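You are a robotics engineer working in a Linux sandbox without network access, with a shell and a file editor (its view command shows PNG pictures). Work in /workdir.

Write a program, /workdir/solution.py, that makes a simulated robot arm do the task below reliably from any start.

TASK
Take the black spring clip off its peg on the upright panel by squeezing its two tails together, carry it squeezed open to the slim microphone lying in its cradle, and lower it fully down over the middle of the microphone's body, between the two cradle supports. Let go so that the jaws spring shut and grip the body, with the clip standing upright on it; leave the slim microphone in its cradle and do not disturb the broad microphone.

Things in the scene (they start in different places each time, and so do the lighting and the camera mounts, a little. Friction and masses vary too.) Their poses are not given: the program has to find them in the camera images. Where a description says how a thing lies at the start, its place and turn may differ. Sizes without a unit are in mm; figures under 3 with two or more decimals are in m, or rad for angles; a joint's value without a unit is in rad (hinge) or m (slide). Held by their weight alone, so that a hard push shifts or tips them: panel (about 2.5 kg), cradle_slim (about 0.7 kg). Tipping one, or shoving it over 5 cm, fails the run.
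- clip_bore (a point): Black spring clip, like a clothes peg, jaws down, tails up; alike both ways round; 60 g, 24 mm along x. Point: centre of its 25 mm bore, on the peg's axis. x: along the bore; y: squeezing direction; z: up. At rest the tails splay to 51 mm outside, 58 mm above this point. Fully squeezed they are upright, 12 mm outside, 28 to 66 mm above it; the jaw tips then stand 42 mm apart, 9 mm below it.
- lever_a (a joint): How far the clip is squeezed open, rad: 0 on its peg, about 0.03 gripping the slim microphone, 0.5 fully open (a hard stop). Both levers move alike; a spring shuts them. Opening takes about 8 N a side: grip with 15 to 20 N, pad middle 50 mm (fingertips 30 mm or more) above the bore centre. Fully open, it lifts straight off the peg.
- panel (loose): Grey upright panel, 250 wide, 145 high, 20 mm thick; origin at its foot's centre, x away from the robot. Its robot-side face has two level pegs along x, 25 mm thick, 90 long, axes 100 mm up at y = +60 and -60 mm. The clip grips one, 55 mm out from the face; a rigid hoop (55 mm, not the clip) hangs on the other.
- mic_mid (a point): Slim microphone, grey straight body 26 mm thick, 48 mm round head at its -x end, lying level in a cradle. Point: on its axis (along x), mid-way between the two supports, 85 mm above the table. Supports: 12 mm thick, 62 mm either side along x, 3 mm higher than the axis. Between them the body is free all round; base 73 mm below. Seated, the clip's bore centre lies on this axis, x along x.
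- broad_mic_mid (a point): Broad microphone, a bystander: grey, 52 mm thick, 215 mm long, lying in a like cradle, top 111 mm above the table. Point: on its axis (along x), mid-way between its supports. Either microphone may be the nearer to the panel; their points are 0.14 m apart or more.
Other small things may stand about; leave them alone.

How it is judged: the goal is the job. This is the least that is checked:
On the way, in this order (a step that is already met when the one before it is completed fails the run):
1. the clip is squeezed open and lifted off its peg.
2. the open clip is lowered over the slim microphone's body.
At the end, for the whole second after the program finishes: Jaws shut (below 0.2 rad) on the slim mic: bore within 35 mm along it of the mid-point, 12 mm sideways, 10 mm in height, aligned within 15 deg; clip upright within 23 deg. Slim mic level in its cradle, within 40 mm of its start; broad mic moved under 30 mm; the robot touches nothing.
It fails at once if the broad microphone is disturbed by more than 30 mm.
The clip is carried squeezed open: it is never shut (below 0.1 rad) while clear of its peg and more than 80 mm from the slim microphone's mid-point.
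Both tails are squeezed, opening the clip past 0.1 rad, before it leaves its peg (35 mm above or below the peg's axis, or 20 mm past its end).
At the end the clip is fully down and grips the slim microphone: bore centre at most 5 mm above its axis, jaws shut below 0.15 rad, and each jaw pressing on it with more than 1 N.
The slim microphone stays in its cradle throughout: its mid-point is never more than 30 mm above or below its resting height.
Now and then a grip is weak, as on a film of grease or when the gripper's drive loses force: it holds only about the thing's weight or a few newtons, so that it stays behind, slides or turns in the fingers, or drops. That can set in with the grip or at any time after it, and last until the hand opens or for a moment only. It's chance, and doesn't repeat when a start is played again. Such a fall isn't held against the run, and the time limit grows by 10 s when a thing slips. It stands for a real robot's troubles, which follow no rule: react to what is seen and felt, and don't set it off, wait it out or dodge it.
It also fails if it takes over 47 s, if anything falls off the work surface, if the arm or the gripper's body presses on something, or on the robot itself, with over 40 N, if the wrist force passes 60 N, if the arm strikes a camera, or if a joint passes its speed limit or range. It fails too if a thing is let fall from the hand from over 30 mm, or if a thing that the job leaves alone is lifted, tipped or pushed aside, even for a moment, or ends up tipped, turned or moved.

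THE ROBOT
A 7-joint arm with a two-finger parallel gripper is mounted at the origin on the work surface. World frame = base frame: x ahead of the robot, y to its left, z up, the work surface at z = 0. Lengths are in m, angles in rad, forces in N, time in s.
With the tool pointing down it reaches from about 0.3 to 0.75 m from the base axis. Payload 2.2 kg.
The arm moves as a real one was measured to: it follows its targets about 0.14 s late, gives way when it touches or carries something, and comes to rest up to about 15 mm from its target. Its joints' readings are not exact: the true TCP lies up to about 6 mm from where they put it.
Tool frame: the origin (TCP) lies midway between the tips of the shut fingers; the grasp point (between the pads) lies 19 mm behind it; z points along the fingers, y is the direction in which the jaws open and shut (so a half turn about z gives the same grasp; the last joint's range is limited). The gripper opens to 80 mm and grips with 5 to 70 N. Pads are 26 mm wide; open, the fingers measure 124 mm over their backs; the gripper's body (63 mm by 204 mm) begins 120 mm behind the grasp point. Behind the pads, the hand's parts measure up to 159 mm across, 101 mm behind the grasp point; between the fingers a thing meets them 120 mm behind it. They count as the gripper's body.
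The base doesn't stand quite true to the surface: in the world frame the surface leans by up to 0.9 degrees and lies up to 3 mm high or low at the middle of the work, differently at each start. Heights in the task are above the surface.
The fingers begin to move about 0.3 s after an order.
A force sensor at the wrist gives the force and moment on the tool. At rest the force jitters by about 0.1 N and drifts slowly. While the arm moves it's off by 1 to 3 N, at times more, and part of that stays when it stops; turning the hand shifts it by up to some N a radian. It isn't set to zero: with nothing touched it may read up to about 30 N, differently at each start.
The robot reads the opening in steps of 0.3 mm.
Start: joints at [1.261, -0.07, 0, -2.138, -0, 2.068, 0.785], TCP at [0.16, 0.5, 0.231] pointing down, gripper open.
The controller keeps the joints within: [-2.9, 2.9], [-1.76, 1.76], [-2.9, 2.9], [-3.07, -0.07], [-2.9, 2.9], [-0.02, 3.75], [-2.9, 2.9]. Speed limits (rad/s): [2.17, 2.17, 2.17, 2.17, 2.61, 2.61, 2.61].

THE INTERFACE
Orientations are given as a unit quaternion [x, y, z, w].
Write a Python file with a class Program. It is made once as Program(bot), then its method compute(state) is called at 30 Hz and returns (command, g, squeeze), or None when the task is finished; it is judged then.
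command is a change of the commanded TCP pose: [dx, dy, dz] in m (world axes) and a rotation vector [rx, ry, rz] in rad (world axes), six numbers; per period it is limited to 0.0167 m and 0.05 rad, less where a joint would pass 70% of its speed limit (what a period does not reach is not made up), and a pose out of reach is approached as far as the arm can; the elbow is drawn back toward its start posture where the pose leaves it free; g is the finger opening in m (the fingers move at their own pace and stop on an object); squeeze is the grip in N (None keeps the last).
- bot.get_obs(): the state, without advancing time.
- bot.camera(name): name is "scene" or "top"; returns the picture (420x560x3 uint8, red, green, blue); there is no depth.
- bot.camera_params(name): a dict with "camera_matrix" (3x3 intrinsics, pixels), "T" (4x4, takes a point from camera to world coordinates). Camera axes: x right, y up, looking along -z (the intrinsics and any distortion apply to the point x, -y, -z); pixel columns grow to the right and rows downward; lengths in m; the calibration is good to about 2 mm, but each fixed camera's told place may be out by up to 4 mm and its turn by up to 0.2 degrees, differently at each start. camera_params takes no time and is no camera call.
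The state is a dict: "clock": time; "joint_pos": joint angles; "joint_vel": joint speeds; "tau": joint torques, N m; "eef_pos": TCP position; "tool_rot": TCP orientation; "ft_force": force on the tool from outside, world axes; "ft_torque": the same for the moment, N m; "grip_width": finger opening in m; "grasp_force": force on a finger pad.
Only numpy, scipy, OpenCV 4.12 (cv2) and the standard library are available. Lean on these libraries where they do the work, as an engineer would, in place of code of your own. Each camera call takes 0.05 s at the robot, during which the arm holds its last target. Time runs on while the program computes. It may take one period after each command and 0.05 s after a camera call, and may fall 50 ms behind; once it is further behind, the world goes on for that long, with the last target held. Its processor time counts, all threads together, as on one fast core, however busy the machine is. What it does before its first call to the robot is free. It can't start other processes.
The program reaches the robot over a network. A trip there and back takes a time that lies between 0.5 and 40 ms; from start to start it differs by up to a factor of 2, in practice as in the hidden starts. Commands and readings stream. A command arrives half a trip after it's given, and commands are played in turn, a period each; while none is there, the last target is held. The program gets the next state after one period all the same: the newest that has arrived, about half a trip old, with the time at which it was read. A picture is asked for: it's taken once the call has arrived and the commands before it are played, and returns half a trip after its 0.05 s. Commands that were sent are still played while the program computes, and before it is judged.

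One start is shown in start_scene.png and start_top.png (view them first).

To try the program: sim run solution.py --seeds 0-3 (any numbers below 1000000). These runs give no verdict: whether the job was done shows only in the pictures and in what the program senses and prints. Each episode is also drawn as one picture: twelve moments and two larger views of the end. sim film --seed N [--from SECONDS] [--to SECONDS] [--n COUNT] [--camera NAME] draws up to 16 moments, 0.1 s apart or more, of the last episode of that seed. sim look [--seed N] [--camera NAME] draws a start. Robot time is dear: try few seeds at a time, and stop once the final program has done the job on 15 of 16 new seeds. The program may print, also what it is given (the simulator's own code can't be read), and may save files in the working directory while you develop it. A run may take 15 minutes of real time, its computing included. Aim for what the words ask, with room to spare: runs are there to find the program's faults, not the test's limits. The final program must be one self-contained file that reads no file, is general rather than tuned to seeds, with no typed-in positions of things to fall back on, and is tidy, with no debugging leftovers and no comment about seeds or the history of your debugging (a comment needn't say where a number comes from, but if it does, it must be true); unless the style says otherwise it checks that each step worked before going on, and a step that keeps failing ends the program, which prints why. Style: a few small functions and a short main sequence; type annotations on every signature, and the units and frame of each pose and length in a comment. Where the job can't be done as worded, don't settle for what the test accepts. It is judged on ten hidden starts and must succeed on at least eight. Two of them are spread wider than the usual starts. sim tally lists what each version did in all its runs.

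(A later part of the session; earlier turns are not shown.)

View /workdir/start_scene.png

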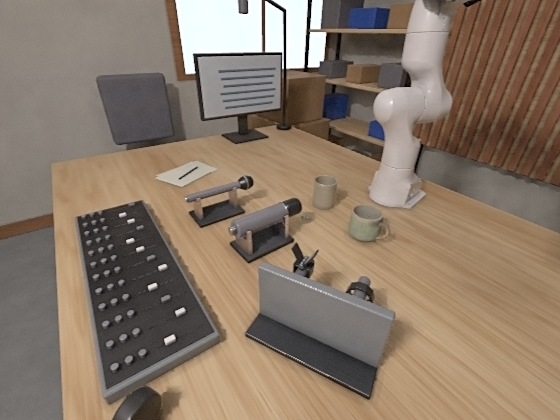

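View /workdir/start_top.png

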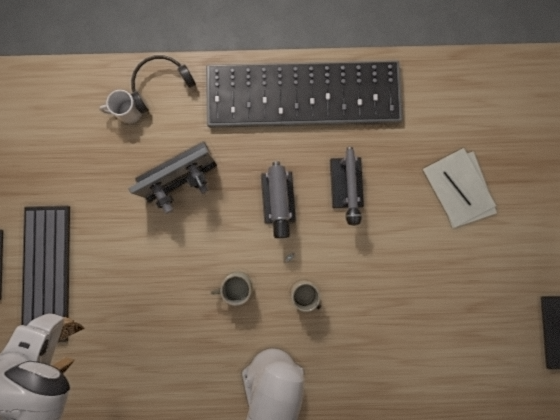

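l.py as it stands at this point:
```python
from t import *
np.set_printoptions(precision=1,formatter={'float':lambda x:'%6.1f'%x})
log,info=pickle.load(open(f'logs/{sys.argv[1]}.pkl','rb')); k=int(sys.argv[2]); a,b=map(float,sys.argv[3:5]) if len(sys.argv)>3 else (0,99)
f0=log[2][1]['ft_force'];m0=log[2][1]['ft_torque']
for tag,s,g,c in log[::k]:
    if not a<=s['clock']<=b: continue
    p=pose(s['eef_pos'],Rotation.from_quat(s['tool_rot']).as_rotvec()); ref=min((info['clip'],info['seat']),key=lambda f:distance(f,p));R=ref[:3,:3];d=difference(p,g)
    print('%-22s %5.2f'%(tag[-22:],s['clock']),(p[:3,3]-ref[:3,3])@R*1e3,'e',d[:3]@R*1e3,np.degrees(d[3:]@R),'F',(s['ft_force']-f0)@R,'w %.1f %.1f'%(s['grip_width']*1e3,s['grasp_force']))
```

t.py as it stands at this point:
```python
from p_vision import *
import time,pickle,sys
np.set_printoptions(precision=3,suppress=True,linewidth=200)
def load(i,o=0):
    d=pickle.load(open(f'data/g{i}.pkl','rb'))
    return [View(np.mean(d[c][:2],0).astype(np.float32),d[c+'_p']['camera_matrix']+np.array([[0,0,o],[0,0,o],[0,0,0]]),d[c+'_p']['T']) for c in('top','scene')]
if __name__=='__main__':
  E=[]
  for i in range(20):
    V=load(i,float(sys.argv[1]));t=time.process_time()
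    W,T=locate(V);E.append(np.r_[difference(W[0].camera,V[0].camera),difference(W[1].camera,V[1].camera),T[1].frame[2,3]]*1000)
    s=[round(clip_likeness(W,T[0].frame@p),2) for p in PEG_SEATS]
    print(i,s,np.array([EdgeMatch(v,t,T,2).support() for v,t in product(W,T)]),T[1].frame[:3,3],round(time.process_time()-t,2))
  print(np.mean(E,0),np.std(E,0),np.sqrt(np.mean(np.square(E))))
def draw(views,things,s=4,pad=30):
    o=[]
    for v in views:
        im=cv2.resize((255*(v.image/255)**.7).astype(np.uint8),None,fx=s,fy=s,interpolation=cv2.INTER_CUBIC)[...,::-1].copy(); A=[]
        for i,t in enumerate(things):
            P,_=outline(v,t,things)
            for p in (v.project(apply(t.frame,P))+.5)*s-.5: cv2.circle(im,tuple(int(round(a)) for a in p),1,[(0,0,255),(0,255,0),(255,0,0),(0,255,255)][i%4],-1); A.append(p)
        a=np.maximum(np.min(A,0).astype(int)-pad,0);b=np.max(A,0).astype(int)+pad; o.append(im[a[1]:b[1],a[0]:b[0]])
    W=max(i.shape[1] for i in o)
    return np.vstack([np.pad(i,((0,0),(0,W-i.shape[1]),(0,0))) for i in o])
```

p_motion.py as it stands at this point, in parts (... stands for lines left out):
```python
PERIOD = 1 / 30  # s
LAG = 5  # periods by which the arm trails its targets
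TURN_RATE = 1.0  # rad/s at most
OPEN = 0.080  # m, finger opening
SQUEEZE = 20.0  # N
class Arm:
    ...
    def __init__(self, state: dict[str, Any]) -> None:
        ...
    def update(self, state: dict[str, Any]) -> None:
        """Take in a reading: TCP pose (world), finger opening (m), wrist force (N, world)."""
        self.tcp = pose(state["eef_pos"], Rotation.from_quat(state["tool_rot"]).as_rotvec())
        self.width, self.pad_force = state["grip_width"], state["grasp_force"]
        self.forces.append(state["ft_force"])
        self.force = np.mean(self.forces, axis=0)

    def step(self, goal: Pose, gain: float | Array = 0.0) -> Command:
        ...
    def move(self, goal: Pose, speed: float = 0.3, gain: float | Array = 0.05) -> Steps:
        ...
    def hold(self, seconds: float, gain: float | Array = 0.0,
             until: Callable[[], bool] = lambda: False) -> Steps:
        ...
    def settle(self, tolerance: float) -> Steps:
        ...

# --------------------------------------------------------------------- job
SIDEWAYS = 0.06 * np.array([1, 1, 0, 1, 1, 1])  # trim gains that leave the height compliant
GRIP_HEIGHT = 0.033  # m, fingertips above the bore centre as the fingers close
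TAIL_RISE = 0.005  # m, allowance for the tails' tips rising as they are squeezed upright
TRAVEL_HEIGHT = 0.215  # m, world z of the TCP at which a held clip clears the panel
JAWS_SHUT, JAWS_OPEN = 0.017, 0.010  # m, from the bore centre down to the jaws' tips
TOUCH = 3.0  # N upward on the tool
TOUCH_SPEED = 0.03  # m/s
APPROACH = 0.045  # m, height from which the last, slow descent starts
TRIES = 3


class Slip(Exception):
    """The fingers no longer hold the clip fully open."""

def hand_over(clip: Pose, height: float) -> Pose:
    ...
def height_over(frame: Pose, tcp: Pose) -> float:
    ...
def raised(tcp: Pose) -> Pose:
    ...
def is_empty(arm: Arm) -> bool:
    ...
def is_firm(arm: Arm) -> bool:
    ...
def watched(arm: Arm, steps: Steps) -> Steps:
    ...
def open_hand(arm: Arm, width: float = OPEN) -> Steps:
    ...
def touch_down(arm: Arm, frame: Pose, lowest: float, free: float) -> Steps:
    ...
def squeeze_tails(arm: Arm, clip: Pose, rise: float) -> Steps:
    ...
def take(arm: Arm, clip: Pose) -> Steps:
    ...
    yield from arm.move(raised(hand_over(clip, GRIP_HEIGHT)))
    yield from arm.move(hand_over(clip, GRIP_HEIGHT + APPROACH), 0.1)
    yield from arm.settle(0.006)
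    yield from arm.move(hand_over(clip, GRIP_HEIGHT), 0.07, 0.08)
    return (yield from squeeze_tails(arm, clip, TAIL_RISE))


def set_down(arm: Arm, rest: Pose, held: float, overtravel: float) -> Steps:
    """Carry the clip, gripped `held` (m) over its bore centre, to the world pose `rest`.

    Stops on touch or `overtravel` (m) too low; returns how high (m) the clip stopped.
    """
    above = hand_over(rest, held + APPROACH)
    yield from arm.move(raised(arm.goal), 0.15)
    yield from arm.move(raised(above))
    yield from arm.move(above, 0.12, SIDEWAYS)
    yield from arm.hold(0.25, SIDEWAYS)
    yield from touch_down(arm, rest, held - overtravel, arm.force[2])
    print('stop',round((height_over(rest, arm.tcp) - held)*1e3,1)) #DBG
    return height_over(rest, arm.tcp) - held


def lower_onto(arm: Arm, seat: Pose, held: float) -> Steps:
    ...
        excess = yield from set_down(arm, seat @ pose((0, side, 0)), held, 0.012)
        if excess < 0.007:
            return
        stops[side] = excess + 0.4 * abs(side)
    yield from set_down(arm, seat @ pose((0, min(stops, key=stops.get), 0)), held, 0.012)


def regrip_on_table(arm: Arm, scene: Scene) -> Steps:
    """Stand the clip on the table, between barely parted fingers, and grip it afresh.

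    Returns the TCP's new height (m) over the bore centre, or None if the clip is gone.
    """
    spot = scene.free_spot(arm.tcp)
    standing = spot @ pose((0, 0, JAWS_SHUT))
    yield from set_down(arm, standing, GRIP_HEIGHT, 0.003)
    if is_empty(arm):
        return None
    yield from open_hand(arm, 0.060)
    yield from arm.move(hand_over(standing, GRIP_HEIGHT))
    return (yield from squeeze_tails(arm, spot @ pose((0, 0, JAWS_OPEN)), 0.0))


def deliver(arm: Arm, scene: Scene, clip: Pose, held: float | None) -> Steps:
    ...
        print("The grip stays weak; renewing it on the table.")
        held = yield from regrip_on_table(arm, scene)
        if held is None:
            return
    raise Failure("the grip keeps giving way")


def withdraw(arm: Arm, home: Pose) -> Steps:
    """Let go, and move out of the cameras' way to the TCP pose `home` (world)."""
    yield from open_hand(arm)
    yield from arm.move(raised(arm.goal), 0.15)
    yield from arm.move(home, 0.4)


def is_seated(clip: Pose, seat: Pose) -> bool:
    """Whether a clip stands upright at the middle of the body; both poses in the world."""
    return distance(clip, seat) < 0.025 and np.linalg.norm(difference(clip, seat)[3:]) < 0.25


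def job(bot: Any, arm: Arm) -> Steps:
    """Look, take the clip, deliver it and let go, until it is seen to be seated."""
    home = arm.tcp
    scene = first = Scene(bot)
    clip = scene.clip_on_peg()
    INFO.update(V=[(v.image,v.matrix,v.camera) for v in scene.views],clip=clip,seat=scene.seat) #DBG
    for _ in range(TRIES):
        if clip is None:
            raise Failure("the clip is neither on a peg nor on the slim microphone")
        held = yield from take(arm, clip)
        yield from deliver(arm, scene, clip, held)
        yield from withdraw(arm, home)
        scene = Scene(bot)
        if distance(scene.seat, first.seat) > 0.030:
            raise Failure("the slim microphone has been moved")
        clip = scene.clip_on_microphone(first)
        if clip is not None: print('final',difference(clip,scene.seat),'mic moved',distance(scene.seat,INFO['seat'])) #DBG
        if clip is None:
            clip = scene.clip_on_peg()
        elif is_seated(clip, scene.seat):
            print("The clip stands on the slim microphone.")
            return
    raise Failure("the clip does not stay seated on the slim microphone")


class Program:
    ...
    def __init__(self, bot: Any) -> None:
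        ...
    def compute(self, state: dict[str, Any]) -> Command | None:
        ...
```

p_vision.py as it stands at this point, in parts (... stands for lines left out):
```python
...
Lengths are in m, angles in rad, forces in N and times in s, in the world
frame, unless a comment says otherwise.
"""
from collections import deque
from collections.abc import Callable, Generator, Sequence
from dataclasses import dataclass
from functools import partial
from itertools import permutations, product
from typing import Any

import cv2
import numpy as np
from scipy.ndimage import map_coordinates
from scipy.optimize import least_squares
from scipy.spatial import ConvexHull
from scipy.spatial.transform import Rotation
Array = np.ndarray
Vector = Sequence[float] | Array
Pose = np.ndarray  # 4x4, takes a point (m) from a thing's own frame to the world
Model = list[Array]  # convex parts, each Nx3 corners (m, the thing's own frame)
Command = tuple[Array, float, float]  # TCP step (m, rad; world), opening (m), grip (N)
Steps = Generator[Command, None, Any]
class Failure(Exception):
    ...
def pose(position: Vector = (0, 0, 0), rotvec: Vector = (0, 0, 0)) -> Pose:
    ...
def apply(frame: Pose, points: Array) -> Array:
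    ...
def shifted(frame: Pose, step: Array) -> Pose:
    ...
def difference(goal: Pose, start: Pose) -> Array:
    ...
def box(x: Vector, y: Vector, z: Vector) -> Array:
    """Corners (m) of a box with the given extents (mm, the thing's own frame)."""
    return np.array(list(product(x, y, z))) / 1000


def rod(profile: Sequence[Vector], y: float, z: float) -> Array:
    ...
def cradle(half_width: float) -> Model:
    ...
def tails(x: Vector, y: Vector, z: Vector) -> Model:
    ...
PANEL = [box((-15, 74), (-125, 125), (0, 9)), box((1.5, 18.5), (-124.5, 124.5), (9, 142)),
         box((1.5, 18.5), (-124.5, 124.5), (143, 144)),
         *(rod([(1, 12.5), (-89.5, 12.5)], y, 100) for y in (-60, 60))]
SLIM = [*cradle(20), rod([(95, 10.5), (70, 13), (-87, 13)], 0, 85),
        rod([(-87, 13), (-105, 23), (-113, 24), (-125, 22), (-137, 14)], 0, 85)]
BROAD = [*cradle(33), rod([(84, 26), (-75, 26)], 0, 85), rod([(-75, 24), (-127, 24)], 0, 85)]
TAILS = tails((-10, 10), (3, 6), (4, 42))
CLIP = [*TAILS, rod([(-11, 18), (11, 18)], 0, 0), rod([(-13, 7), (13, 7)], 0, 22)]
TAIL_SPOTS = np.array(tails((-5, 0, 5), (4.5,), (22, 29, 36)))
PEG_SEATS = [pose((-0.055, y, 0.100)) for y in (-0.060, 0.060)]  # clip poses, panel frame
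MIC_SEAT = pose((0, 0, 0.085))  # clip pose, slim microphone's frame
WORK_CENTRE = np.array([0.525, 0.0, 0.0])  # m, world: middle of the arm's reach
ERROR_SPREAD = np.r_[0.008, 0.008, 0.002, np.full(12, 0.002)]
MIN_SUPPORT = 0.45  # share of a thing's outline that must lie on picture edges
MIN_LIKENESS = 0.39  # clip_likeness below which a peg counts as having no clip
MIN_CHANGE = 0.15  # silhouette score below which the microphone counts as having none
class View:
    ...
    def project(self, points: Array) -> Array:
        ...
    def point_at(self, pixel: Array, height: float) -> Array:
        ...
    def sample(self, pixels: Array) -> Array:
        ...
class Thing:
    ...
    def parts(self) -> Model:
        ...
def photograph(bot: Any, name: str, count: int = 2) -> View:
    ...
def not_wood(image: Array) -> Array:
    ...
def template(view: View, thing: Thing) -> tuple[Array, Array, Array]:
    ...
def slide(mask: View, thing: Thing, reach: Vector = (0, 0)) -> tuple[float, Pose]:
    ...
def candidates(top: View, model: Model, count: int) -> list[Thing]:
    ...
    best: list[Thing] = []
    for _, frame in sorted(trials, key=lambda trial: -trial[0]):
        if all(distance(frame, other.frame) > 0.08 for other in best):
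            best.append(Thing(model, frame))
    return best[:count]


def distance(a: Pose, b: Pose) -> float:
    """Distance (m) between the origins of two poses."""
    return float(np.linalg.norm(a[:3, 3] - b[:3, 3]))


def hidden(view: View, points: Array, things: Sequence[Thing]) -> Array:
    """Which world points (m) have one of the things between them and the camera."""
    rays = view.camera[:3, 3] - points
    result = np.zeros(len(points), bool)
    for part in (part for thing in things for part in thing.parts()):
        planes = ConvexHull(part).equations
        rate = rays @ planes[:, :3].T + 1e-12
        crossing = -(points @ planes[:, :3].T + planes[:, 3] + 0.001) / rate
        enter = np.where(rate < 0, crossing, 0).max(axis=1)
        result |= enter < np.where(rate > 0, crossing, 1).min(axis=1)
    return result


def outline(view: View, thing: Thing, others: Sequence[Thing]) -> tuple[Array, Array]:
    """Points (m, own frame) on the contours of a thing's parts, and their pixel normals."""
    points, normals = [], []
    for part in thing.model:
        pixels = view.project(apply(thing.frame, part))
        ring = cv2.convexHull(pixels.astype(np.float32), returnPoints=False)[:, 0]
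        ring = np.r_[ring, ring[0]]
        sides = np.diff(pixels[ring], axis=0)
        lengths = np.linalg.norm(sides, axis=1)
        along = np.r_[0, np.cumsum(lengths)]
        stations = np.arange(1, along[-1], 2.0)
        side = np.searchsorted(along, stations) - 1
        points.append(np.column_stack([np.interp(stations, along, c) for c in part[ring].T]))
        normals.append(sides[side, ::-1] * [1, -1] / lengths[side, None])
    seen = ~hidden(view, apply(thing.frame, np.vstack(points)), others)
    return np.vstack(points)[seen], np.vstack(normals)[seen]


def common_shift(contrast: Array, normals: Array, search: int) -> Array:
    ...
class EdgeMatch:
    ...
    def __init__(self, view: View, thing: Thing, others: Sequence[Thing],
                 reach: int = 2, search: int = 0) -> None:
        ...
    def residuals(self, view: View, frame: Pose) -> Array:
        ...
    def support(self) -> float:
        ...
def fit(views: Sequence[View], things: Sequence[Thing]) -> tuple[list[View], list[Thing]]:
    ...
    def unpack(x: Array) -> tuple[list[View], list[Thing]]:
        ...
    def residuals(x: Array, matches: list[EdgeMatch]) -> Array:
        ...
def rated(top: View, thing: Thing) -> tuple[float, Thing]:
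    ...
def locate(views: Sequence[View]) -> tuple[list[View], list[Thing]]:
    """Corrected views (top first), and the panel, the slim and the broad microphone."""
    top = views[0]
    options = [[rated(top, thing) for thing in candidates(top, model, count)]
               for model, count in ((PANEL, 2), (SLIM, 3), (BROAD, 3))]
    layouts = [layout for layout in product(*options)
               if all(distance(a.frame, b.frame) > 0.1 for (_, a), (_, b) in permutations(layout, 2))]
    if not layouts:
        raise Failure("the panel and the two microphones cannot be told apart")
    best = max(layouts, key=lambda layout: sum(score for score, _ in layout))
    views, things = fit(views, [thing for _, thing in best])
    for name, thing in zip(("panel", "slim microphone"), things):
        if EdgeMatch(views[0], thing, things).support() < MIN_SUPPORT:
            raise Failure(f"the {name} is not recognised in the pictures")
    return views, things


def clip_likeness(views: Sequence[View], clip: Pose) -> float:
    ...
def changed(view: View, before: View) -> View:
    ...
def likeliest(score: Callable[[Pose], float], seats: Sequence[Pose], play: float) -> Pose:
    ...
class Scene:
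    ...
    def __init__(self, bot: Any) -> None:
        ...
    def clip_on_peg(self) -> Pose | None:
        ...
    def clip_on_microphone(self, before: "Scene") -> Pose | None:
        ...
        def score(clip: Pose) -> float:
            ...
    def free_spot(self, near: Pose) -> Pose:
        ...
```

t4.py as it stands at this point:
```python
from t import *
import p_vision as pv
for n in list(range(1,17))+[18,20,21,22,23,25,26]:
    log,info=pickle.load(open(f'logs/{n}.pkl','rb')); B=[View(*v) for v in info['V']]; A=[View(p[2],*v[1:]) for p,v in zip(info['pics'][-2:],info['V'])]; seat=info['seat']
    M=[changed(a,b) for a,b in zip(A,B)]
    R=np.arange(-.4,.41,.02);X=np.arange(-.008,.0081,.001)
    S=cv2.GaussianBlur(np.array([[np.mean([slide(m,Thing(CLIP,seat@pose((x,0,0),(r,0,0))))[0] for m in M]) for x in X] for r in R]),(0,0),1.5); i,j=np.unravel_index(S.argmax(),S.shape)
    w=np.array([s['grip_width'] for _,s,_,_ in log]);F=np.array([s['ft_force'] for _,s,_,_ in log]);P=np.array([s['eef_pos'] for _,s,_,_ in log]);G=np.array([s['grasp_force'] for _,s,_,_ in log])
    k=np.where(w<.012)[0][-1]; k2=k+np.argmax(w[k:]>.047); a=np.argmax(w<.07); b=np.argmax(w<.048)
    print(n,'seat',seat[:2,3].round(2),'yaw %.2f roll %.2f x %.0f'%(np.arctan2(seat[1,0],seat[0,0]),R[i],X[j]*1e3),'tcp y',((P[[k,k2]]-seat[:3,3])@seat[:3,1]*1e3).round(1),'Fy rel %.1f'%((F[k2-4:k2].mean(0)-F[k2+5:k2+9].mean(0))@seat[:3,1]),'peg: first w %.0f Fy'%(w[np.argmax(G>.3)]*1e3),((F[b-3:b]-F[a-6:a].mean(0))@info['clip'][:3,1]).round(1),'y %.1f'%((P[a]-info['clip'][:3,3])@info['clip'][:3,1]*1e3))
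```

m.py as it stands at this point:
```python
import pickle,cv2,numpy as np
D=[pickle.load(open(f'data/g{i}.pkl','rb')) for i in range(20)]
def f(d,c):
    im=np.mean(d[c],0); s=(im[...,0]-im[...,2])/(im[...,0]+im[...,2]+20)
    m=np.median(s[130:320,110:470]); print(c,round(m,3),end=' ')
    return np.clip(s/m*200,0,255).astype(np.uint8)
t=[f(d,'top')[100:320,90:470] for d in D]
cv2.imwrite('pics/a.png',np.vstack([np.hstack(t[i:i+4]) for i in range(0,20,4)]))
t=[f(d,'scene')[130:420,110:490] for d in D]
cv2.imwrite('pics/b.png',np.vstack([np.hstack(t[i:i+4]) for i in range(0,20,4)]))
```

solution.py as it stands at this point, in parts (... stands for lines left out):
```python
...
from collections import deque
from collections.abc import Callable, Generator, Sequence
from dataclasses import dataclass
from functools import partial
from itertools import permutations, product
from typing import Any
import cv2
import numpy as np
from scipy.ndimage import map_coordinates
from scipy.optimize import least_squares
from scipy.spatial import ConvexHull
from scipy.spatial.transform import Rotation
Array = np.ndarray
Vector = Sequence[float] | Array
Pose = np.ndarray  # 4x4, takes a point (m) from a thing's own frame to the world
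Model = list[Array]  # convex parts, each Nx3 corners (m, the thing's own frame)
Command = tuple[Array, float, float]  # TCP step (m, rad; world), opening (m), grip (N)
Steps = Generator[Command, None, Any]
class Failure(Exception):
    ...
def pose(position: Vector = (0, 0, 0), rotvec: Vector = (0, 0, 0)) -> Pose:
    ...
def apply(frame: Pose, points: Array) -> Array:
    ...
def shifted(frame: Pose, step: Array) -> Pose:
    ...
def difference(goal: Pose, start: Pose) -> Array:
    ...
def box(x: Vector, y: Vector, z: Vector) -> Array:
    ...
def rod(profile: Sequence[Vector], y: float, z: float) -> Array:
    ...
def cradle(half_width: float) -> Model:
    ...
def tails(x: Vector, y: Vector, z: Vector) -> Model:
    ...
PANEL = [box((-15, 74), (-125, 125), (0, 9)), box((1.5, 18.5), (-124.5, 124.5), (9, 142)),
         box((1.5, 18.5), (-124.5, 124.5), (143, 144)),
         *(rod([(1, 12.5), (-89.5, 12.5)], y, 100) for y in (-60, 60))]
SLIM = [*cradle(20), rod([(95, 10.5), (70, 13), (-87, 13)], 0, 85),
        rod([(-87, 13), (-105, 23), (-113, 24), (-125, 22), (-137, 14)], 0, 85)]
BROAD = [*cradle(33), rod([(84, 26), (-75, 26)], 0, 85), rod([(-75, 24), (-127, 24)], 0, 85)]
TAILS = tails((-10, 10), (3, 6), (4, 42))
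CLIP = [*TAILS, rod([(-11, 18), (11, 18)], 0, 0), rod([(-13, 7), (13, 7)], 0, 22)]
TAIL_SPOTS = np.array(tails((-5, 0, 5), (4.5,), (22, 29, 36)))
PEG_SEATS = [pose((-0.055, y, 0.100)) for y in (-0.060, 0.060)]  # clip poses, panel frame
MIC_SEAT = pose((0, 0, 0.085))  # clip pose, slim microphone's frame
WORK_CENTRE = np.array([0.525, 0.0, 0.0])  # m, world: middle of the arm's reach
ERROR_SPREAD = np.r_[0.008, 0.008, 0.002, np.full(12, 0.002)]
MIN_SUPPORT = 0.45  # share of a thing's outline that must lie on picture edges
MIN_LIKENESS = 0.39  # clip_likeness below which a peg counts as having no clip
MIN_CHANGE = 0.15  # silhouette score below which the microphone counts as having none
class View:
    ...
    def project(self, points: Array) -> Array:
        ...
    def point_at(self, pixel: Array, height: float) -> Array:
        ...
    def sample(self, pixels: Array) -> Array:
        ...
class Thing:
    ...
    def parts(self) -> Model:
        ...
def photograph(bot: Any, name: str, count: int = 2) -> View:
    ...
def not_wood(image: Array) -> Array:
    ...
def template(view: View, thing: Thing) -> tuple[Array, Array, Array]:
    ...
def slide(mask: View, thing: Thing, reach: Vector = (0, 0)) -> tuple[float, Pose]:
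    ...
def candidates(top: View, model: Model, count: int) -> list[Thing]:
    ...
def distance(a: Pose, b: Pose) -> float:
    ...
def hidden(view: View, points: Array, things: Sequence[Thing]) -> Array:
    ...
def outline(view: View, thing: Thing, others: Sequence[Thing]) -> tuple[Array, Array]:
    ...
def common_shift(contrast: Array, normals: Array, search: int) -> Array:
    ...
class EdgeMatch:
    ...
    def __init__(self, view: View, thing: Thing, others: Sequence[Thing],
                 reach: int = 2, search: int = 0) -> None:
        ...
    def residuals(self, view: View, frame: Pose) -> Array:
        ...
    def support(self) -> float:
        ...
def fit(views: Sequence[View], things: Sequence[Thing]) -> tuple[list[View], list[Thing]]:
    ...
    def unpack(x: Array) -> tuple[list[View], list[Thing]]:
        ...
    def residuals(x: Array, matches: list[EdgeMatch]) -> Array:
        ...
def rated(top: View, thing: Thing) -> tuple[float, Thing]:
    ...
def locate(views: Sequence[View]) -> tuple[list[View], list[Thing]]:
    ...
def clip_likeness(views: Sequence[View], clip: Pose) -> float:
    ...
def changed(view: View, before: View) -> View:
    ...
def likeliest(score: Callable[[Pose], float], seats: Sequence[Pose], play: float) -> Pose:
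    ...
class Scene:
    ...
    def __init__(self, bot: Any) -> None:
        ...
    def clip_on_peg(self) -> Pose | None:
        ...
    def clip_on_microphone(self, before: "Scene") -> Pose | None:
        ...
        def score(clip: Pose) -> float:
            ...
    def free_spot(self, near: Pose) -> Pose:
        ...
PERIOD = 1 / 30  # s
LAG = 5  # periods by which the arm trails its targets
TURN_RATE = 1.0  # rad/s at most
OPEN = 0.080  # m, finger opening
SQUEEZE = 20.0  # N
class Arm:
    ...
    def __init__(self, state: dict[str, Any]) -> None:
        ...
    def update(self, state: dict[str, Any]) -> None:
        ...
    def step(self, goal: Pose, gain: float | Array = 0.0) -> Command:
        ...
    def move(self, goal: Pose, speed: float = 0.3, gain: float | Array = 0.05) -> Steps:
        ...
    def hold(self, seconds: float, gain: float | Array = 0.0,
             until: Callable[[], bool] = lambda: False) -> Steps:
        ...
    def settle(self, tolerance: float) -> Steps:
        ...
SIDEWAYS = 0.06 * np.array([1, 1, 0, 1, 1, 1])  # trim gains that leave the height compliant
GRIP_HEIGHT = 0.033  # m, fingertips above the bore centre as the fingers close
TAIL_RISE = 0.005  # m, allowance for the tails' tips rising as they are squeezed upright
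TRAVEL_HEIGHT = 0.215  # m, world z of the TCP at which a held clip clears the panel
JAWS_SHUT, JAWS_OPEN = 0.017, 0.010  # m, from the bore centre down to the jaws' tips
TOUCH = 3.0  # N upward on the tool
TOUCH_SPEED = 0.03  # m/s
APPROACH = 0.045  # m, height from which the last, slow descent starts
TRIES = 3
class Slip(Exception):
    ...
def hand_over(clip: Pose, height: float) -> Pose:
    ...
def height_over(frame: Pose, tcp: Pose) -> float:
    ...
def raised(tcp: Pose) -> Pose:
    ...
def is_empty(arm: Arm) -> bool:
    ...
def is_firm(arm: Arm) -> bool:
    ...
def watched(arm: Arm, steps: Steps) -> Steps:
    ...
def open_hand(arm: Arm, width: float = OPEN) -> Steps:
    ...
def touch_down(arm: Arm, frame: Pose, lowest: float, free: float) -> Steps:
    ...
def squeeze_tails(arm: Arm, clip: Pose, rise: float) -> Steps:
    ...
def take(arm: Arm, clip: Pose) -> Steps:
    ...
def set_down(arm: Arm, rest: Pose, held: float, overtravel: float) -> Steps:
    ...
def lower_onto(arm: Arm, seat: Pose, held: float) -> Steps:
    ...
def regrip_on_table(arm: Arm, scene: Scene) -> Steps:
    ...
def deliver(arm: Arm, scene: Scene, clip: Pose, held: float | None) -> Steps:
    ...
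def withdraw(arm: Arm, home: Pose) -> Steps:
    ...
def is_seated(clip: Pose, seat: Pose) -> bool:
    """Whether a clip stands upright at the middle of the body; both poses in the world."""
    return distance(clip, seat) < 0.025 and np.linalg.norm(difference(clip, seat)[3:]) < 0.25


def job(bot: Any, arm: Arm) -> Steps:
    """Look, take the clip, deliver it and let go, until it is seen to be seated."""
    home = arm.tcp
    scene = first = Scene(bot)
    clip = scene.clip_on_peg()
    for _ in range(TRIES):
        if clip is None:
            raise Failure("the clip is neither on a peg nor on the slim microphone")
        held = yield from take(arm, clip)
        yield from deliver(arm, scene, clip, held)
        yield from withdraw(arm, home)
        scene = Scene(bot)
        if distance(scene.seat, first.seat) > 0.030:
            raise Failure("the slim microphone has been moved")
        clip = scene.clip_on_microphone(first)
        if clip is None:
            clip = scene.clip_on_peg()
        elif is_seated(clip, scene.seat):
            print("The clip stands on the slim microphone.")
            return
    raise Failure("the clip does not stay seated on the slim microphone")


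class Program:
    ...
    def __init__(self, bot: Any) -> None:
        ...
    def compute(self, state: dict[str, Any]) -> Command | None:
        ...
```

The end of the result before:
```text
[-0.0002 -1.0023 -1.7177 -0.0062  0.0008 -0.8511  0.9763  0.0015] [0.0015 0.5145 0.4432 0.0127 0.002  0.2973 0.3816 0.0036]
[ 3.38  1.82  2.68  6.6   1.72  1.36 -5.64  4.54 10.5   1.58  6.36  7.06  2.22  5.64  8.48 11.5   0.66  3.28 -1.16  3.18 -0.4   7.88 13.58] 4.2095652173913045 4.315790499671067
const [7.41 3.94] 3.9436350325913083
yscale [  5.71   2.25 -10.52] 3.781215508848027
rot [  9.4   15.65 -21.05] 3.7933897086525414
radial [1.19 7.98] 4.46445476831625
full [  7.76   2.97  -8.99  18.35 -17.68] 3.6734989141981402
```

```bash
cd /workdir; python3 - <<'E'
m=open('p_motion.py').read()
a=m.index("def set_down");b=m.index("def regrip_on_table")
m=m[:a]+'''def set_down(arm: Arm, rest: Pose, held: float, stop: float) -> Steps:
    """Carry the clip, gripped `held` (m) over its bore centre, toward the world pose `rest`.

    Descends to `stop` (m) above it; returns whether a touch ended the descent sooner.
    """
    above = hand_over(rest, held + APPROACH)
    yield from arm.move(raised(arm.goal), 0.15)
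    yield from arm.move(raised(above))
    yield from arm.move(above, 0.12, SIDEWAYS)
    yield from arm.hold(0.25, SIDEWAYS)
    return (yield from touch_down(arm, rest, held + stop, arm.force[2]))


def feel_side(arm: Arm, direction: Array, limit: float, free: Array) -> Steps:
    """Creep along a world direction until pushed back, compared with the `free` force (N).

    Returns the TCP's coordinate (m) along it, or None if the goal's passes `limit` first.
    """
    while arm.goal[:3, 3] @ direction < limit:
        yield arm.step(pose(direction * FEEL_SPEED * PERIOD) @ arm.goal, SIDEWAYS)
        if (free - arm.force) @ direction > SIDE_TOUCH:
            return arm.tcp[:3, 3] @ direction
    return None


def centre_jaws(arm: Arm, across: Array) -> Steps:
    """Touch the body with each jaw, along the world direction `across`, and stop midway."""
    yield from arm.hold(0.3, SIDEWAYS)
    free, middle = arm.force, arm.goal[:3, 3] @ across
    left = yield from feel_side(arm, across, middle + 0.028, free)
    right = yield from feel_side(arm, -across, -middle + 0.028, free)
    print('sides',left and round((left-middle)*1e3,1),right and round((-right-middle)*1e3,1)) #DBG
    if left is not None and right is not None and left + right > 0.008:
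        middle = (left - right) / 2
    else:
        print("The body was not felt on both sides; keeping the cameras' aim.")
    yield from arm.move(pose(across * (middle - arm.goal[:3, 3] @ across)) @ arm.goal, 0.05, SIDEWAYS)
    yield from arm.hold(0.2, SIDEWAYS)
    yield from arm.hold(0.8, SIDEWAYS, lambda: abs(arm.tcp[:3, 3] @ across - middle) < 0.0015)


def lower_onto(arm: Arm, seat: Pose, held: float) -> Steps:
    """Bring the clip, gripped `held` (m) over its bore centre, fully down on `seat` (world).

    An early touch means a jaw stands on the body, so both sides are tried. If all three
    touch early the clip has slid down in the fingers, and the lowest touch is the seat.
    """
    touches = {}  # m: sideways offset -> height of the touch, the middle being favoured
    for side in (0.0, -0.011, 0.011):
        if not (yield from set_down(arm, seat @ pose((0, side, 0)), held, JAWS_OPEN)):
            yield from centre_jaws(arm, seat[:3, 1])
            if not (yield from touch_down(arm, seat, held - 0.012, arm.force[2])):
                print("The seat was not felt; the cameras will check it.")
            print('stop',round((height_over(seat, arm.tcp) - held)*1e3,1),'y',round((arm.tcp-seat)[:3,3]@seat[:3,1]*1e3,1)) #DBG
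            return
        touches[side] = height_over(seat, arm.tcp) + 0.4 * abs(side)
    yield from set_down(arm, seat @ pose((0, min(touches, key=touches.get), 0)), held, 0.0)


'''+m[b:]
m=m.replace("standing, GRIP_HEIGHT, 0.003)","standing, GRIP_HEIGHT, -0.003)")
m=m.replace("TOUCH = 3.0  # N upward on the tool\nTOUCH_SPEED = 0.03  # m/s\n","TOUCH, SIDE_TOUCH = 3.0, 1.3  # N on the tool, upward and sideways\nTOUCH_SPEED, FEEL_SPEED = 0.03, 0.02  # m/s, downward and sideways\n")
m=m.replace("TRIES = 3\n","LAST_LOOK = 39.0  # s, after which there is no time to step aside and look\nTRIES = 3\n").replace("-- job\nSIDE","-- job\n\nSIDE")
a=m.index("def withdraw");b=m.index("def is_seated")
m=m[:a]+'''def let_go(arm: Arm) -> Steps:
    """Open the fingers and draw them up clear of the tails."""
    yield from open_hand(arm)
    yield from arm.move(raised(arm.goal), 0.15)


'''+m[b:]
m=m.replace("        yield from withdraw(arm, home)\n","""        yield from let_go(arm)
        if arm.clock > LAST_LOOK:
            raise Failure("no time is left to check the clip with the cameras")
        yield from arm.move(home, 0.4)
""").replace("    home = arm.tcp\n","    home = arm.tcp  # TCP pose (world) that is out of the cameras' way\n")
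m=m.replace('''        self.forces.append(state''','''        self.clock = state["clock"]
        self.forces.append(state''')
m=m.replace("    yield from arm.move(pose(across * (middle - arm.goal[:3, 3] @ across)) @ arm.goal, 0.05, SIDEWAYS)","    centred = pose(across * (middle - arm.goal[:3, 3] @ across)) @ arm.goal\n    yield from arm.move(centred, 0.05, SIDEWAYS)")
open('p_motion.py','w').write(m)
s=open('p_vision.py').read()
a=s.index("def distance(");b=s.index("def hidden("); d=s[a:b]; s=s[:a]+s[b:]; s=s.replace("def box(",d+"def box(")
s=s.replace("> 0.1 for (_, a), (_, b) in permutations(layout, 2))]","> 0.1\n                      for (_, a), (_, b) in combinations(layout, 2))]").replace("import permutations","import combinations")
s=s.replace('''"""Corners (m) of a box with the given extents (mm, the thing's own frame)."""''','''"""Corners of a box, or points of a grid, in m, from coordinates in mm (own frame)."""''')
s=s.replace("""    return np.vstack(points)[seen]""","""    seen[0] |= not seen.any()  # never empty, even if the thing is wholly hidden
    return np.vstack(points)[seen]""")
open('p_vision.py','w').write(s)
E
cat p_vision.py p_motion.py p_log.py > probe.py; sim run probe.py --seeds 36-38 | grep -v drawn;  sim run probe.py --seeds 14 | grep -v drawn; python3 l.py 30 3 | grep -A12 'centre_jaws\|feel_side' | cut -c10-
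```

```text
seed 36: ran (25.86 s, 2.6 s of it while the program computed)
  peaks (forces smoothed over 0.04 s; joint_speed as a share of its limit): {'wrist_N': 6.56, 'joint_speed': 0.34}
  printed:
    press True 41.9 42.1
    sides 13.2 -9.8
    stop 0.6 y 2.4
    change 0.52
    final [-0.003  0.002  0.    -0.081  0.059  0.001] mic moved 0.0002840136090980978
    The clip stands on the slim microphone.
    logs/28.pkl
seed 37: ran (25.6 s, 2.7 s of it while the program computed)
  peaks (forces smoothed over 0.04 s; joint_speed as a share of its limit): {'wrist_N': 5.09, 'joint_speed': 0.26}
  printed:
    press True 40.5 40.1
    sides 7.9 -14.9
    stop 0.2 y -4.0
    change 0.5
    final [ 0. -0.  0.  0.  0.  0.] mic moved 0.0007958994340278993
    The clip stands on the slim microphone.
    logs/29.pkl
seed 38: ran (24.0 s, 2.23 s of it while the program computed)
  peaks (forces smoothed over 0.04 s; joint_speed as a share of its limit): {'wrist_N': 6.91, 'joint_speed': 0.27}
  printed:
    press True 42.3 42.6
    sides 9.5 -12.7
    stop 0.3 y -2.3
    change 0.47
    final [-0.004 -0.    -0.    -0.2   -0.011 -0.002] mic moved 0.0006137879616323217
    The clip stands on the slim microphone.
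    logs/27.pkl
3 run
seed 14: ran (26.76 s, 2.79 s of it while the program computed)
  peaks (forces smoothed over 0.04 s; joint_speed as a share of its limit): {'wrist_N': 6.5, 'joint_speed': 0.37}
  printed:
    press True 40.0 39.3
    sides 9.2 4.9
    The body was not felt on both sides; keeping the cameras' aim.
    stop 2.9 y 0.8
    change 0.5
    final [-0.    0.    0.   -0.1  -0.01 -0.  ] mic moved 0.0004157020985102662
    The clip stands on the slim microphone.
    logs/30.pkl
1 run
tre_jaws/hold 14.72 [  -0.1    0.2   48.8] e [  -0.1    0.2    7.5] [   0.0   -0.0    0.0] F [  -0.2   -0.1   -0.4] w 9.9 19.8
tre_jaws/hold 14.82 [  -0.1    0.1   46.0] e [  -0.1    0.1    4.7] [   0.0    0.0    0.0] F [  -0.0    0.0   -0.6] w 9.9 19.8
tre_jaws/hold 14.92 [  -0.1    0.1   44.2] e [  -0.1    0.1    2.9] [   0.0    0.1    0.0] F [  -0.2    0.2   -0.4] w 9.9 19.8
aws/feel_side 15.02 [  -0.0    0.1   43.8] e [  -0.0   -0.6    2.4] [   0.1    0.1    0.0] F [  -0.3   -0.1   -0.3] w 9.9 19.8
aws/feel_side 15.12 [   0.1    0.2   43.7] e [   0.1   -2.5    2.4] [   0.1    0.0    0.0] F [   0.1   -0.2    0.0] w 9.9 19.8
aws/feel_side 15.22 [   0.6    0.9   43.6] e [   0.6   -3.8    2.3] [   0.1    0.0    0.1] F [  -0.5   -0.1   -0.1] w 9.9 19.8
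aws/feel_side 15.32 [   1.2    2.3   43.2] e [   1.2   -4.4    1.9] [   0.1    0.0    0.2] F [  -0.0    0.1   -0.5] w 9.9 19.8
aws/feel_side 15.42 [   1.7    4.1   42.4] e [   1.7   -4.6    1.1] [   0.2    0.0    0.4] F [  -0.7   -0.0    1.0] w 9.9 19.8
aws/feel_side 15.52 [   2.5    5.7   42.1] e [   2.5   -5.0    0.8] [   0.2    0.0    0.6] F [  -0.2   -0.2    0.8] w 9.9 19.8
aws/feel_side 15.62 [   3.1    7.3   41.6] e [   3.1   -5.4    0.3] [   0.2    0.0    0.8] F [  -0.7    0.4    1.8] w 9.9 19.8
aws/feel_side 15.72 [   3.6    8.8   41.1] e [   3.6   -5.9   -0.2] [   0.3    0.0    0.9] F [  -1.6   -0.8    2.4] w 10.2 19.8
aws/feel_side 15.82 [   3.6    9.0   41.1] e [   3.6   -7.7   -0.3] [   0.2   -0.1    0.9] F [  -1.4   -1.0    2.2] w 10.2 19.8
aws/feel_side 15.92 [   3.5    9.4   41.0] e [   3.5   -6.6   -0.4] [   0.2   -0.2    0.7] F [  -1.0   -2.1    1.3] w 10.2 19.8
aws/feel_side 16.02 [   3.5    9.6   40.9] e [   3.5   -4.4   -0.4] [   0.1   -0.4    0.5] F [  -0.8   -2.2    1.2] w 10.2 19.8
aws/feel_side 16.12 [   3.4    9.6   40.9] e [   3.4   -2.4   -0.4] [   0.1   -0.5    0.3] F [  -0.3   -1.9    1.0] w 10.2 19.8
aws/feel_side 16.22 [   3.3    9.5   40.9] e [   3.3   -0.5   -0.4] [   0.1   -0.5    0.3] F [  -0.0   -1.7    1.3] w 10.2 19.8
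aws/feel_side 16.32 [   3.2    9.4   40.9] e [   3.2    1.4   -0.4] [   0.1   -0.5    0.2] F [   0.2   -1.3    1.3] w 10.2 19.8
aws/feel_side 16.42 [   3.1    9.3   40.9] e [   3.1    3.3   -0.4] [   0.1   -0.5    0.2] F [   0.7   -0.9    1.4] w 10.2 19.8
aws/feel_side 16.52 [   3.0    9.1   40.9] e [   3.0    5.1   -0.4] [   0.1   -0.5    0.2] F [   0.9   -0.4    1.5] w 10.2 19.8
aws/feel_side 16.62 [   2.8    8.7   41.0] e [   2.8    6.7   -0.4] [   0.1   -0.5    0.1] F [   1.1    0.6    2.2] w 10.2 19.8
aws/feel_side 16.72 [   2.5    8.2   41.1] e [   2.5    8.2   -0.3] [   0.1   -0.5    0.0] F [   1.1    0.9    2.4] w 10.2 19.8
aws/feel_side 16.82 [   1.7    7.0   41.1] e [   1.7    9.0   -0.2] [   0.1   -0.5   -0.1] F [   0.4    0.8    2.8] w 10.2 19.8
aws/feel_side 16.92 [   0.6    5.3   41.1] e [   0.6    9.3   -0.2] [   0.1   -0.5   -0.3] F [   1.1    1.6    3.0] w 9.9 19.8
tre_jaws/move 17.02 [   0.2    4.7   41.1] e [   0.2    8.1   -0.2] [   0.1   -0.6   -0.4] F [   1.0    3.0    3.5] w 9.9 19.9
tre_jaws/move 17.12 [   0.2    4.7   41.2] e [   0.2    6.7   -0.1] [   0.1   -0.6   -0.4] F [   1.1    2.6    3.1] w 9.9 19.9
tre_jaws/move 17.22 [   0.1    4.7   41.2] e [   0.1    5.3   -0.1] [   0.2   -0.5   -0.4] F [   1.1    2.4    3.0] w 9.9 19.9
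tre_jaws/move 17.32 [   0.0    4.7   41.3] e [   0.0    4.7   -0.1] [   0.2   -0.5   -0.4] F [   0.9    2.2    2.4] w 9.9 19.8
tre_jaws/hold 17.42 [  -0.2    4.6   41.4] e [  -0.2    4.6    0.0] [   0.2   -0.5   -0.5] F [   1.0    2.0    2.6] w 9.9 19.8
tre_jaws/hold 17.52 [  -0.6    4.3   41.5] e [  -0.6    4.3    0.2] [   0.3   -0.5   -0.5] F [   0.9    1.8    2.3] w 9.9 19.8
tre_jaws/hold 17.62 [  -1.0    3.8   41.8] e [  -1.0    3.8    0.4] [   0.3   -0.4   -0.6] F [   0.5    1.6    1.7] w 9.9 19.8
tre_jaws/hold 17.72 [  -1.5    3.3   42.0] e [  -1.5    3.3    0.7] [   0.3   -0.4   -0.6] F [   0.3    1.6    1.7] w 9.9 19.8
tre_jaws/hold 17.82 [  -1.9    2.6   42.2] e [  -1.9    2.6    0.9] [   0.2   -0.3   -0.6] F [  -0.2    1.5    1.2] w 9.9 19.8
tre_jaws/hold 17.92 [  -2.4    1.7   42.4] e [  -2.4    1.7    1.1] [   0.2   -0.2   -0.5] F [  -0.2    0.9    1.1] w 9.9 19.8
to/touch_down 18.02 [  -2.8    0.9   42.6] e [  -2.8    0.9    4.3] [   0.1   -0.2   -0.5] F [   0.2    0.5    1.2] w 9.9 19.8
to/touch_down 18.12 [  -3.0    0.6   42.6] e [  -3.0    0.6    7.2] [   0.0   -0.1   -0.4] F [   0.3    0.5    1.4] w 9.9 19.8
to/touch_down 18.22 [  -3.0    0.8   42.4] e [  -3.0    0.8   10.1] [   0.0   -0.1   -0.4] F [  -0.1    0.6    3.2] w 9.9 19.8
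to/touch_down 18.32 [  -3.0    0.8   42.3] e [  -3.0    0.8   13.0] [  -0.0   -0.1   -0.3] F [  -0.2    0.7    4.6] w 9.9 19.8
uch_down/hold 18.42 [  -2.9    0.8   42.3] e [  -2.9    0.8   13.0] [  -0.0   -0.1   -0.3] F [  -0.8    0.9    6.0] w 9.9 19.8
uch_down/hold 18.52 [  -2.8    0.8   42.3] e [  -2.8    0.8   12.9] [  -0.0   -0.1   -0.3] F [  -0.8    1.0    5.9] w 9.9 19.8
en_hand/hold  18.62 [  -2.8    0.8   42.3] e [  -2.8    0.8   12.9] [  -0.0   -0.1   -0.2] F [  -0.8    1.1    5.9] w 9.9 19.8
en_hand/hold  18.72 [  -2.8    0.8   42.3] e [  -2.8    0.8   12.9] [  -0.0   -0.1   -0.2] F [  -1.0    0.9    6.1] w 9.9 19.8
en_hand/hold  18.82 [  -2.8    0.8   42.3] e [  -2.8    0.8   12.9] [  -0.0   -0.1   -0.2] F [  -0.8    1.0    6.1] w 9.9 19.8
en_hand/hold  18.92 [  -2.8    0.8   42.3] e [  -2.8    0.8   12.9] [  -0.0   -0.1   -0.2] F [  -0.7    1.1    6.2] w 9.9 19.8
en_hand/hold  19.02 [  -3.0    1.2   41.2] e [  -3.0    1.2   11.9] [   0.0    0.0   -0.2] F [  -0.6    1.4    5.8] w 16.5 5.5
en_hand/hold  19.12 [  -3.2    1.7   40.0] e [  -3.2    1.7   10.7] [   0.1    0.1   -0.2] F [   0.0    0.7    2.6] w 25.8 4.4
```

```bash
cd /workdir; python3 - <<'E'
m=open('p_motion.py').read()
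m=m.replace("held, JAWS_OPEN)):","held, ASTRIDE)):").replace("LAST_LOOK =","ASTRIDE = 0.012  # m over the seat; stopped here, the jaws' tips coast to the body's axis\nLAST_LOOK =",1)
m=m.replace("""    yield from arm.hold(0.3, SIDEWAYS)
    free, middle""","""    yield arm.step(arm.recent[0])  # take back the descent that the arm has not made yet
    yield from arm.hold(0.3, SIDEWAYS)
    free, middle""")
open('p_motion.py','w').write(m)
E
(cat p_vision.py p_motion.py p_log.py; cat <<'E'
_j=job;_lg=let_go
def let_go(arm):
    yield from _lg(arm); yield from arm.hold(.2); photograph(BOT,'scene')
def job(bot,arm):
    global BOT; BOT=bot
    yield from _j(bot,arm); yield from arm.hold(6); photograph(bot,'top'); photograph(bot,'scene')
E
) > probe.py; sim run probe.py --seeds 38 | grep -v drawn; sim run probe.py --seeds 14 | grep -v drawn
cat > v2.py <<'E'
from t import *
rows=[]
for n in (31,32):
    log,info=pickle.load(open(f'logs/{n}.pkl','rb')); r=[]
    for p in sorted(info['pics'][2:],key=lambda p:p[0]):
        v=View(p[2],*info['V'][p[0]=='scene'][1:]); c=v.project(apply(info['seat'],np.array([0,0,.025]))).round(); print(p[0],p[3])
        x=cv2.resize(cv2.getRectSubPix((255*(v.image/255)**.7).astype(np.uint8),(41,41),tuple(c)),None,fx=9,fy=9,interpolation=cv2.INTER_CUBIC)
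        P=np.vstack([outline(v,Thing(TAILS,info['seat']),[])[0],box((-18,18),(0,),(24,))])
        for q in (v.project(apply(info['seat'],P))-c+20.5)*9: cv2.circle(x,tuple(int(a) for a in q),1,(255,0,0),-1)
        r.append(x)
    rows.append(np.hstack(r))
cv2.imwrite('pics/a.png',np.vstack(rows)[...,::-1])
E
python3 v2.py
```

View /workdir/pics/a.png

```text
seed 38: ran (30.87 s, 2.52 s of it while the program computed)
  peaks (forces smoothed over 0.04 s; joint_speed as a share of its limit): {'wrist_N': 6.9, 'joint_speed': 0.27}
  printed:
    press True 42.3 42.6
    sides 9.8 -12.2
    stop 0.3 y -1.6
    change 0.51
    final [-0.004 -0.    -0.     0.     0.     0.   ] mic moved 6.965203864890237e-05
    The clip stands on the slim microphone.
    logs/31.pkl
1 run
seed 14: ran (33.66 s, 2.21 s of it while the program computed)
  peaks (forces smoothed over 0.04 s; joint_speed as a share of its limit): {'wrist_N': 5.64, 'joint_speed': 0.37}
  printed:
    press True 40.0 39.3
    sides 7.7 -13.7
    stop 3.4 y -4.5
    change 0.48
    final [-0.  0.  0.  0.  0.  0.] mic moved 0.0008477516496228022
    The clip stands on the slim microphone.
    logs/32.pkl
1 run
scene 19.1417
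scene 21.7917
scene 29.2833
top 21.7917
top 29.2833
scene 21.5167
scene 24.8917
scene 32.1417
top 24.8917
top 32.1417
```

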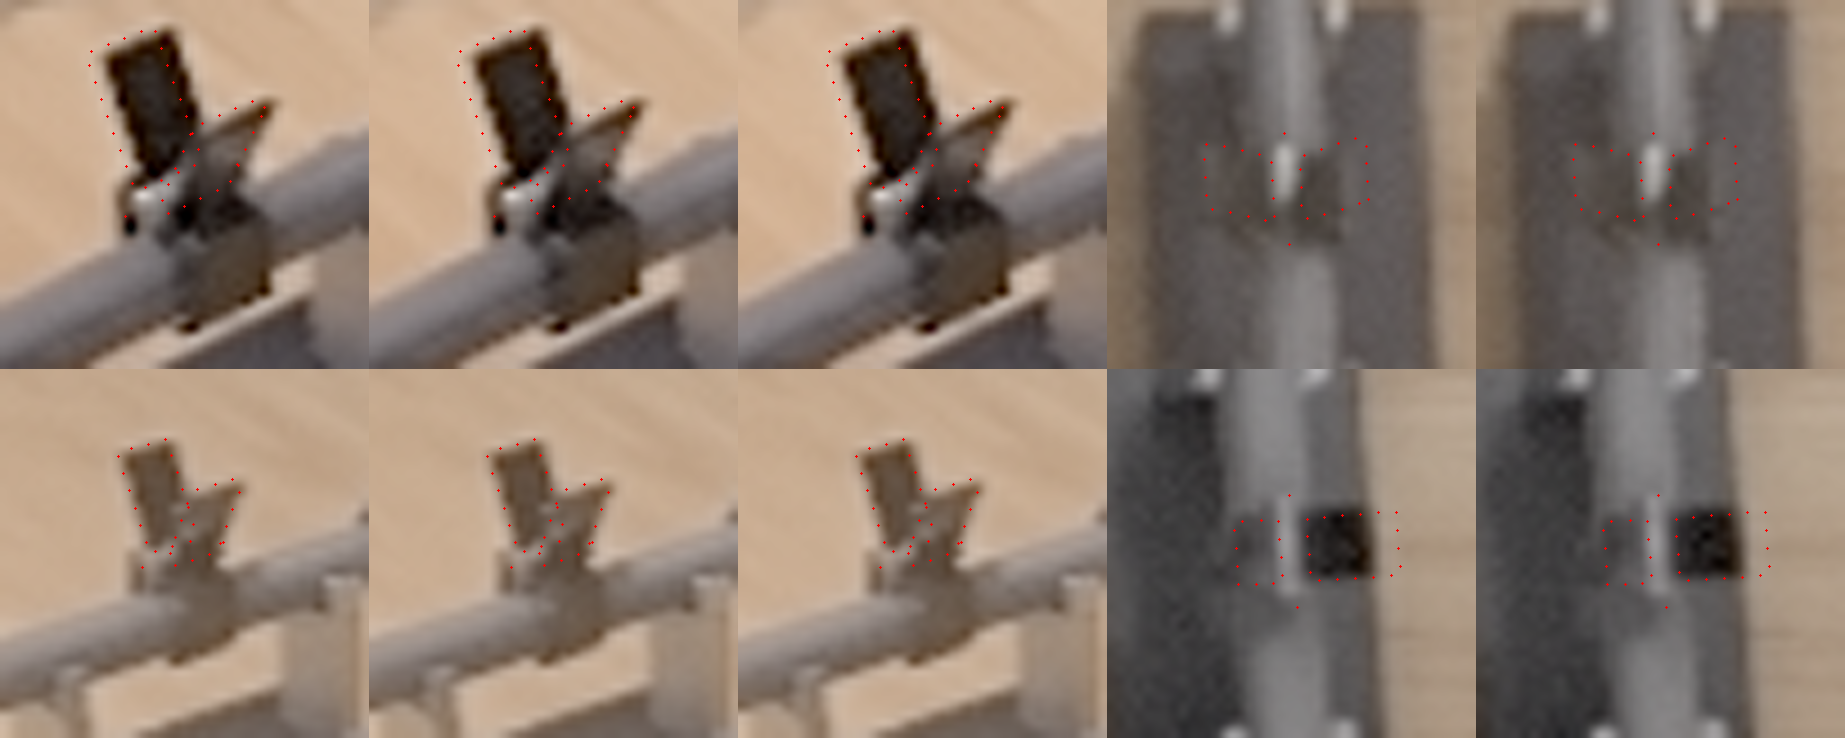

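```bash
cd /workdir; python3 - <<'E'
m=open('p_motion.py').read()
m=m.replace("[3:]) < 0.25","[3:]) < 0.35")
m=m.replace('''print("The clip stands on the slim microphone.")''','''print("The clip stands on the slim microphone, "
                  f"{1000 * distance(clip, scene.seat):.0f} mm from its mid-point.")''')
open('p_motion.py','w').write(m)
E
cat p_vision.py p_motion.py | grep -v '#DBG' > solution.py; awk 'length>100{print FNR": "length}' solution.py; grep -n 'INFO\|print' solution.py; sim run solution.py --seeds 100-107
```

```text
537:        print("The grip is not sound; gripping again.")
587:        print("The body was not felt on both sides; keeping the cameras' aim.")
605:                print("The seat was not felt; the cameras will check it.")
635:            print("The grip gave way; squeezing harder.")
644:        print("The grip stays weak; renewing it on the table.")
683:            print("The clip stands on the slim microphone, "
702:            print(f"Stopped: {reason}.")
seed 100: ran (26.29 s, 2.71 s of it while the program computed)
  peaks (forces smoothed over 0.04 s; joint_speed as a share of its limit): {'wrist_N': 6.17, 'joint_speed': 0.34}
  printed:
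    The clip stands on the slim microphone, 0 mm from its mid-point.
seed 101: ran (24.95 s, 2.39 s of it while the program computed)
  peaks (forces smoothed over 0.04 s; joint_speed as a share of its limit): {'wrist_N': 5.35, 'joint_speed': 0.36}
  printed:
    The clip stands on the slim microphone, 0 mm from its mid-point.
seed 102: ran (29.37 s, 2.73 s of it while the program computed)
  peaks (forces smoothed over 0.04 s; joint_speed as a share of its limit): {'wrist_N': 5.23, 'joint_speed': 0.37}
  printed:
    The clip stands on the slim microphone, 4 mm from its mid-point.
seed 103: ran (25.67 s, 2.32 s of it while the program computed)
  peaks (forces smoothed over 0.04 s; joint_speed as a share of its limit): {'wrist_N': 6.6, 'joint_speed': 0.32}
  printed:
    The clip stands on the slim microphone, 4 mm from its mid-point.
seed 104: ran (24.52 s, 2.34 s of it while the program computed)
  peaks (forces smoothed over 0.04 s; joint_speed as a share of its limit): {'wrist_N': 6.04, 'joint_speed': 0.28}
  printed:
    The clip stands on the slim microphone, 4 mm from its mid-point.
seed 105: ran (24.55 s, 2.35 s of it while the program computed)
  peaks (forces smoothed over 0.04 s; joint_speed as a share of its limit): {'wrist_N': 5.97, 'joint_speed': 0.29}
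  printed:
    The clip stands on the slim microphone, 4 mm from its mid-point.
seed 106: ran (25.35 s, 2.71 s of it while the program computed)
  peaks (forces smoothed over 0.04 s; joint_speed as a share of its limit): {'wrist_N': 6.17, 'joint_speed': 0.28}
  printed:
    The clip stands on the slim microphone, 0 mm from its mid-point.
seed 107: ran (27.58 s, 2.22 s of it while the program computed)
  peaks (forces smoothed over 0.04 s; joint_speed as a share of its limit): {'wrist_N': 5.49, 'joint_speed': 0.39}
  printed:
    The clip stands on the slim microphone, 0 mm from its mid-point.
seed 100 drawn, picture: /workdir/pics/film_61_100.png
seed 101 drawn, picture: /workdir/pics/film_61_101.png
seed 102 drawn, picture: /workdir/pics/film_61_102.png
seed 103 drawn, picture: /workdir/pics/film_61_103.png
seed 104 drawn, picture: /workdir/pics/film_61_104.png
seed 105 drawn, picture: /workdir/pics/film_61_105.png
seed 106 drawn, picture: /workdir/pics/film_61_106.png
seed 107 drawn, picture: /workdir/pics/film_61_107.png
8 run
```

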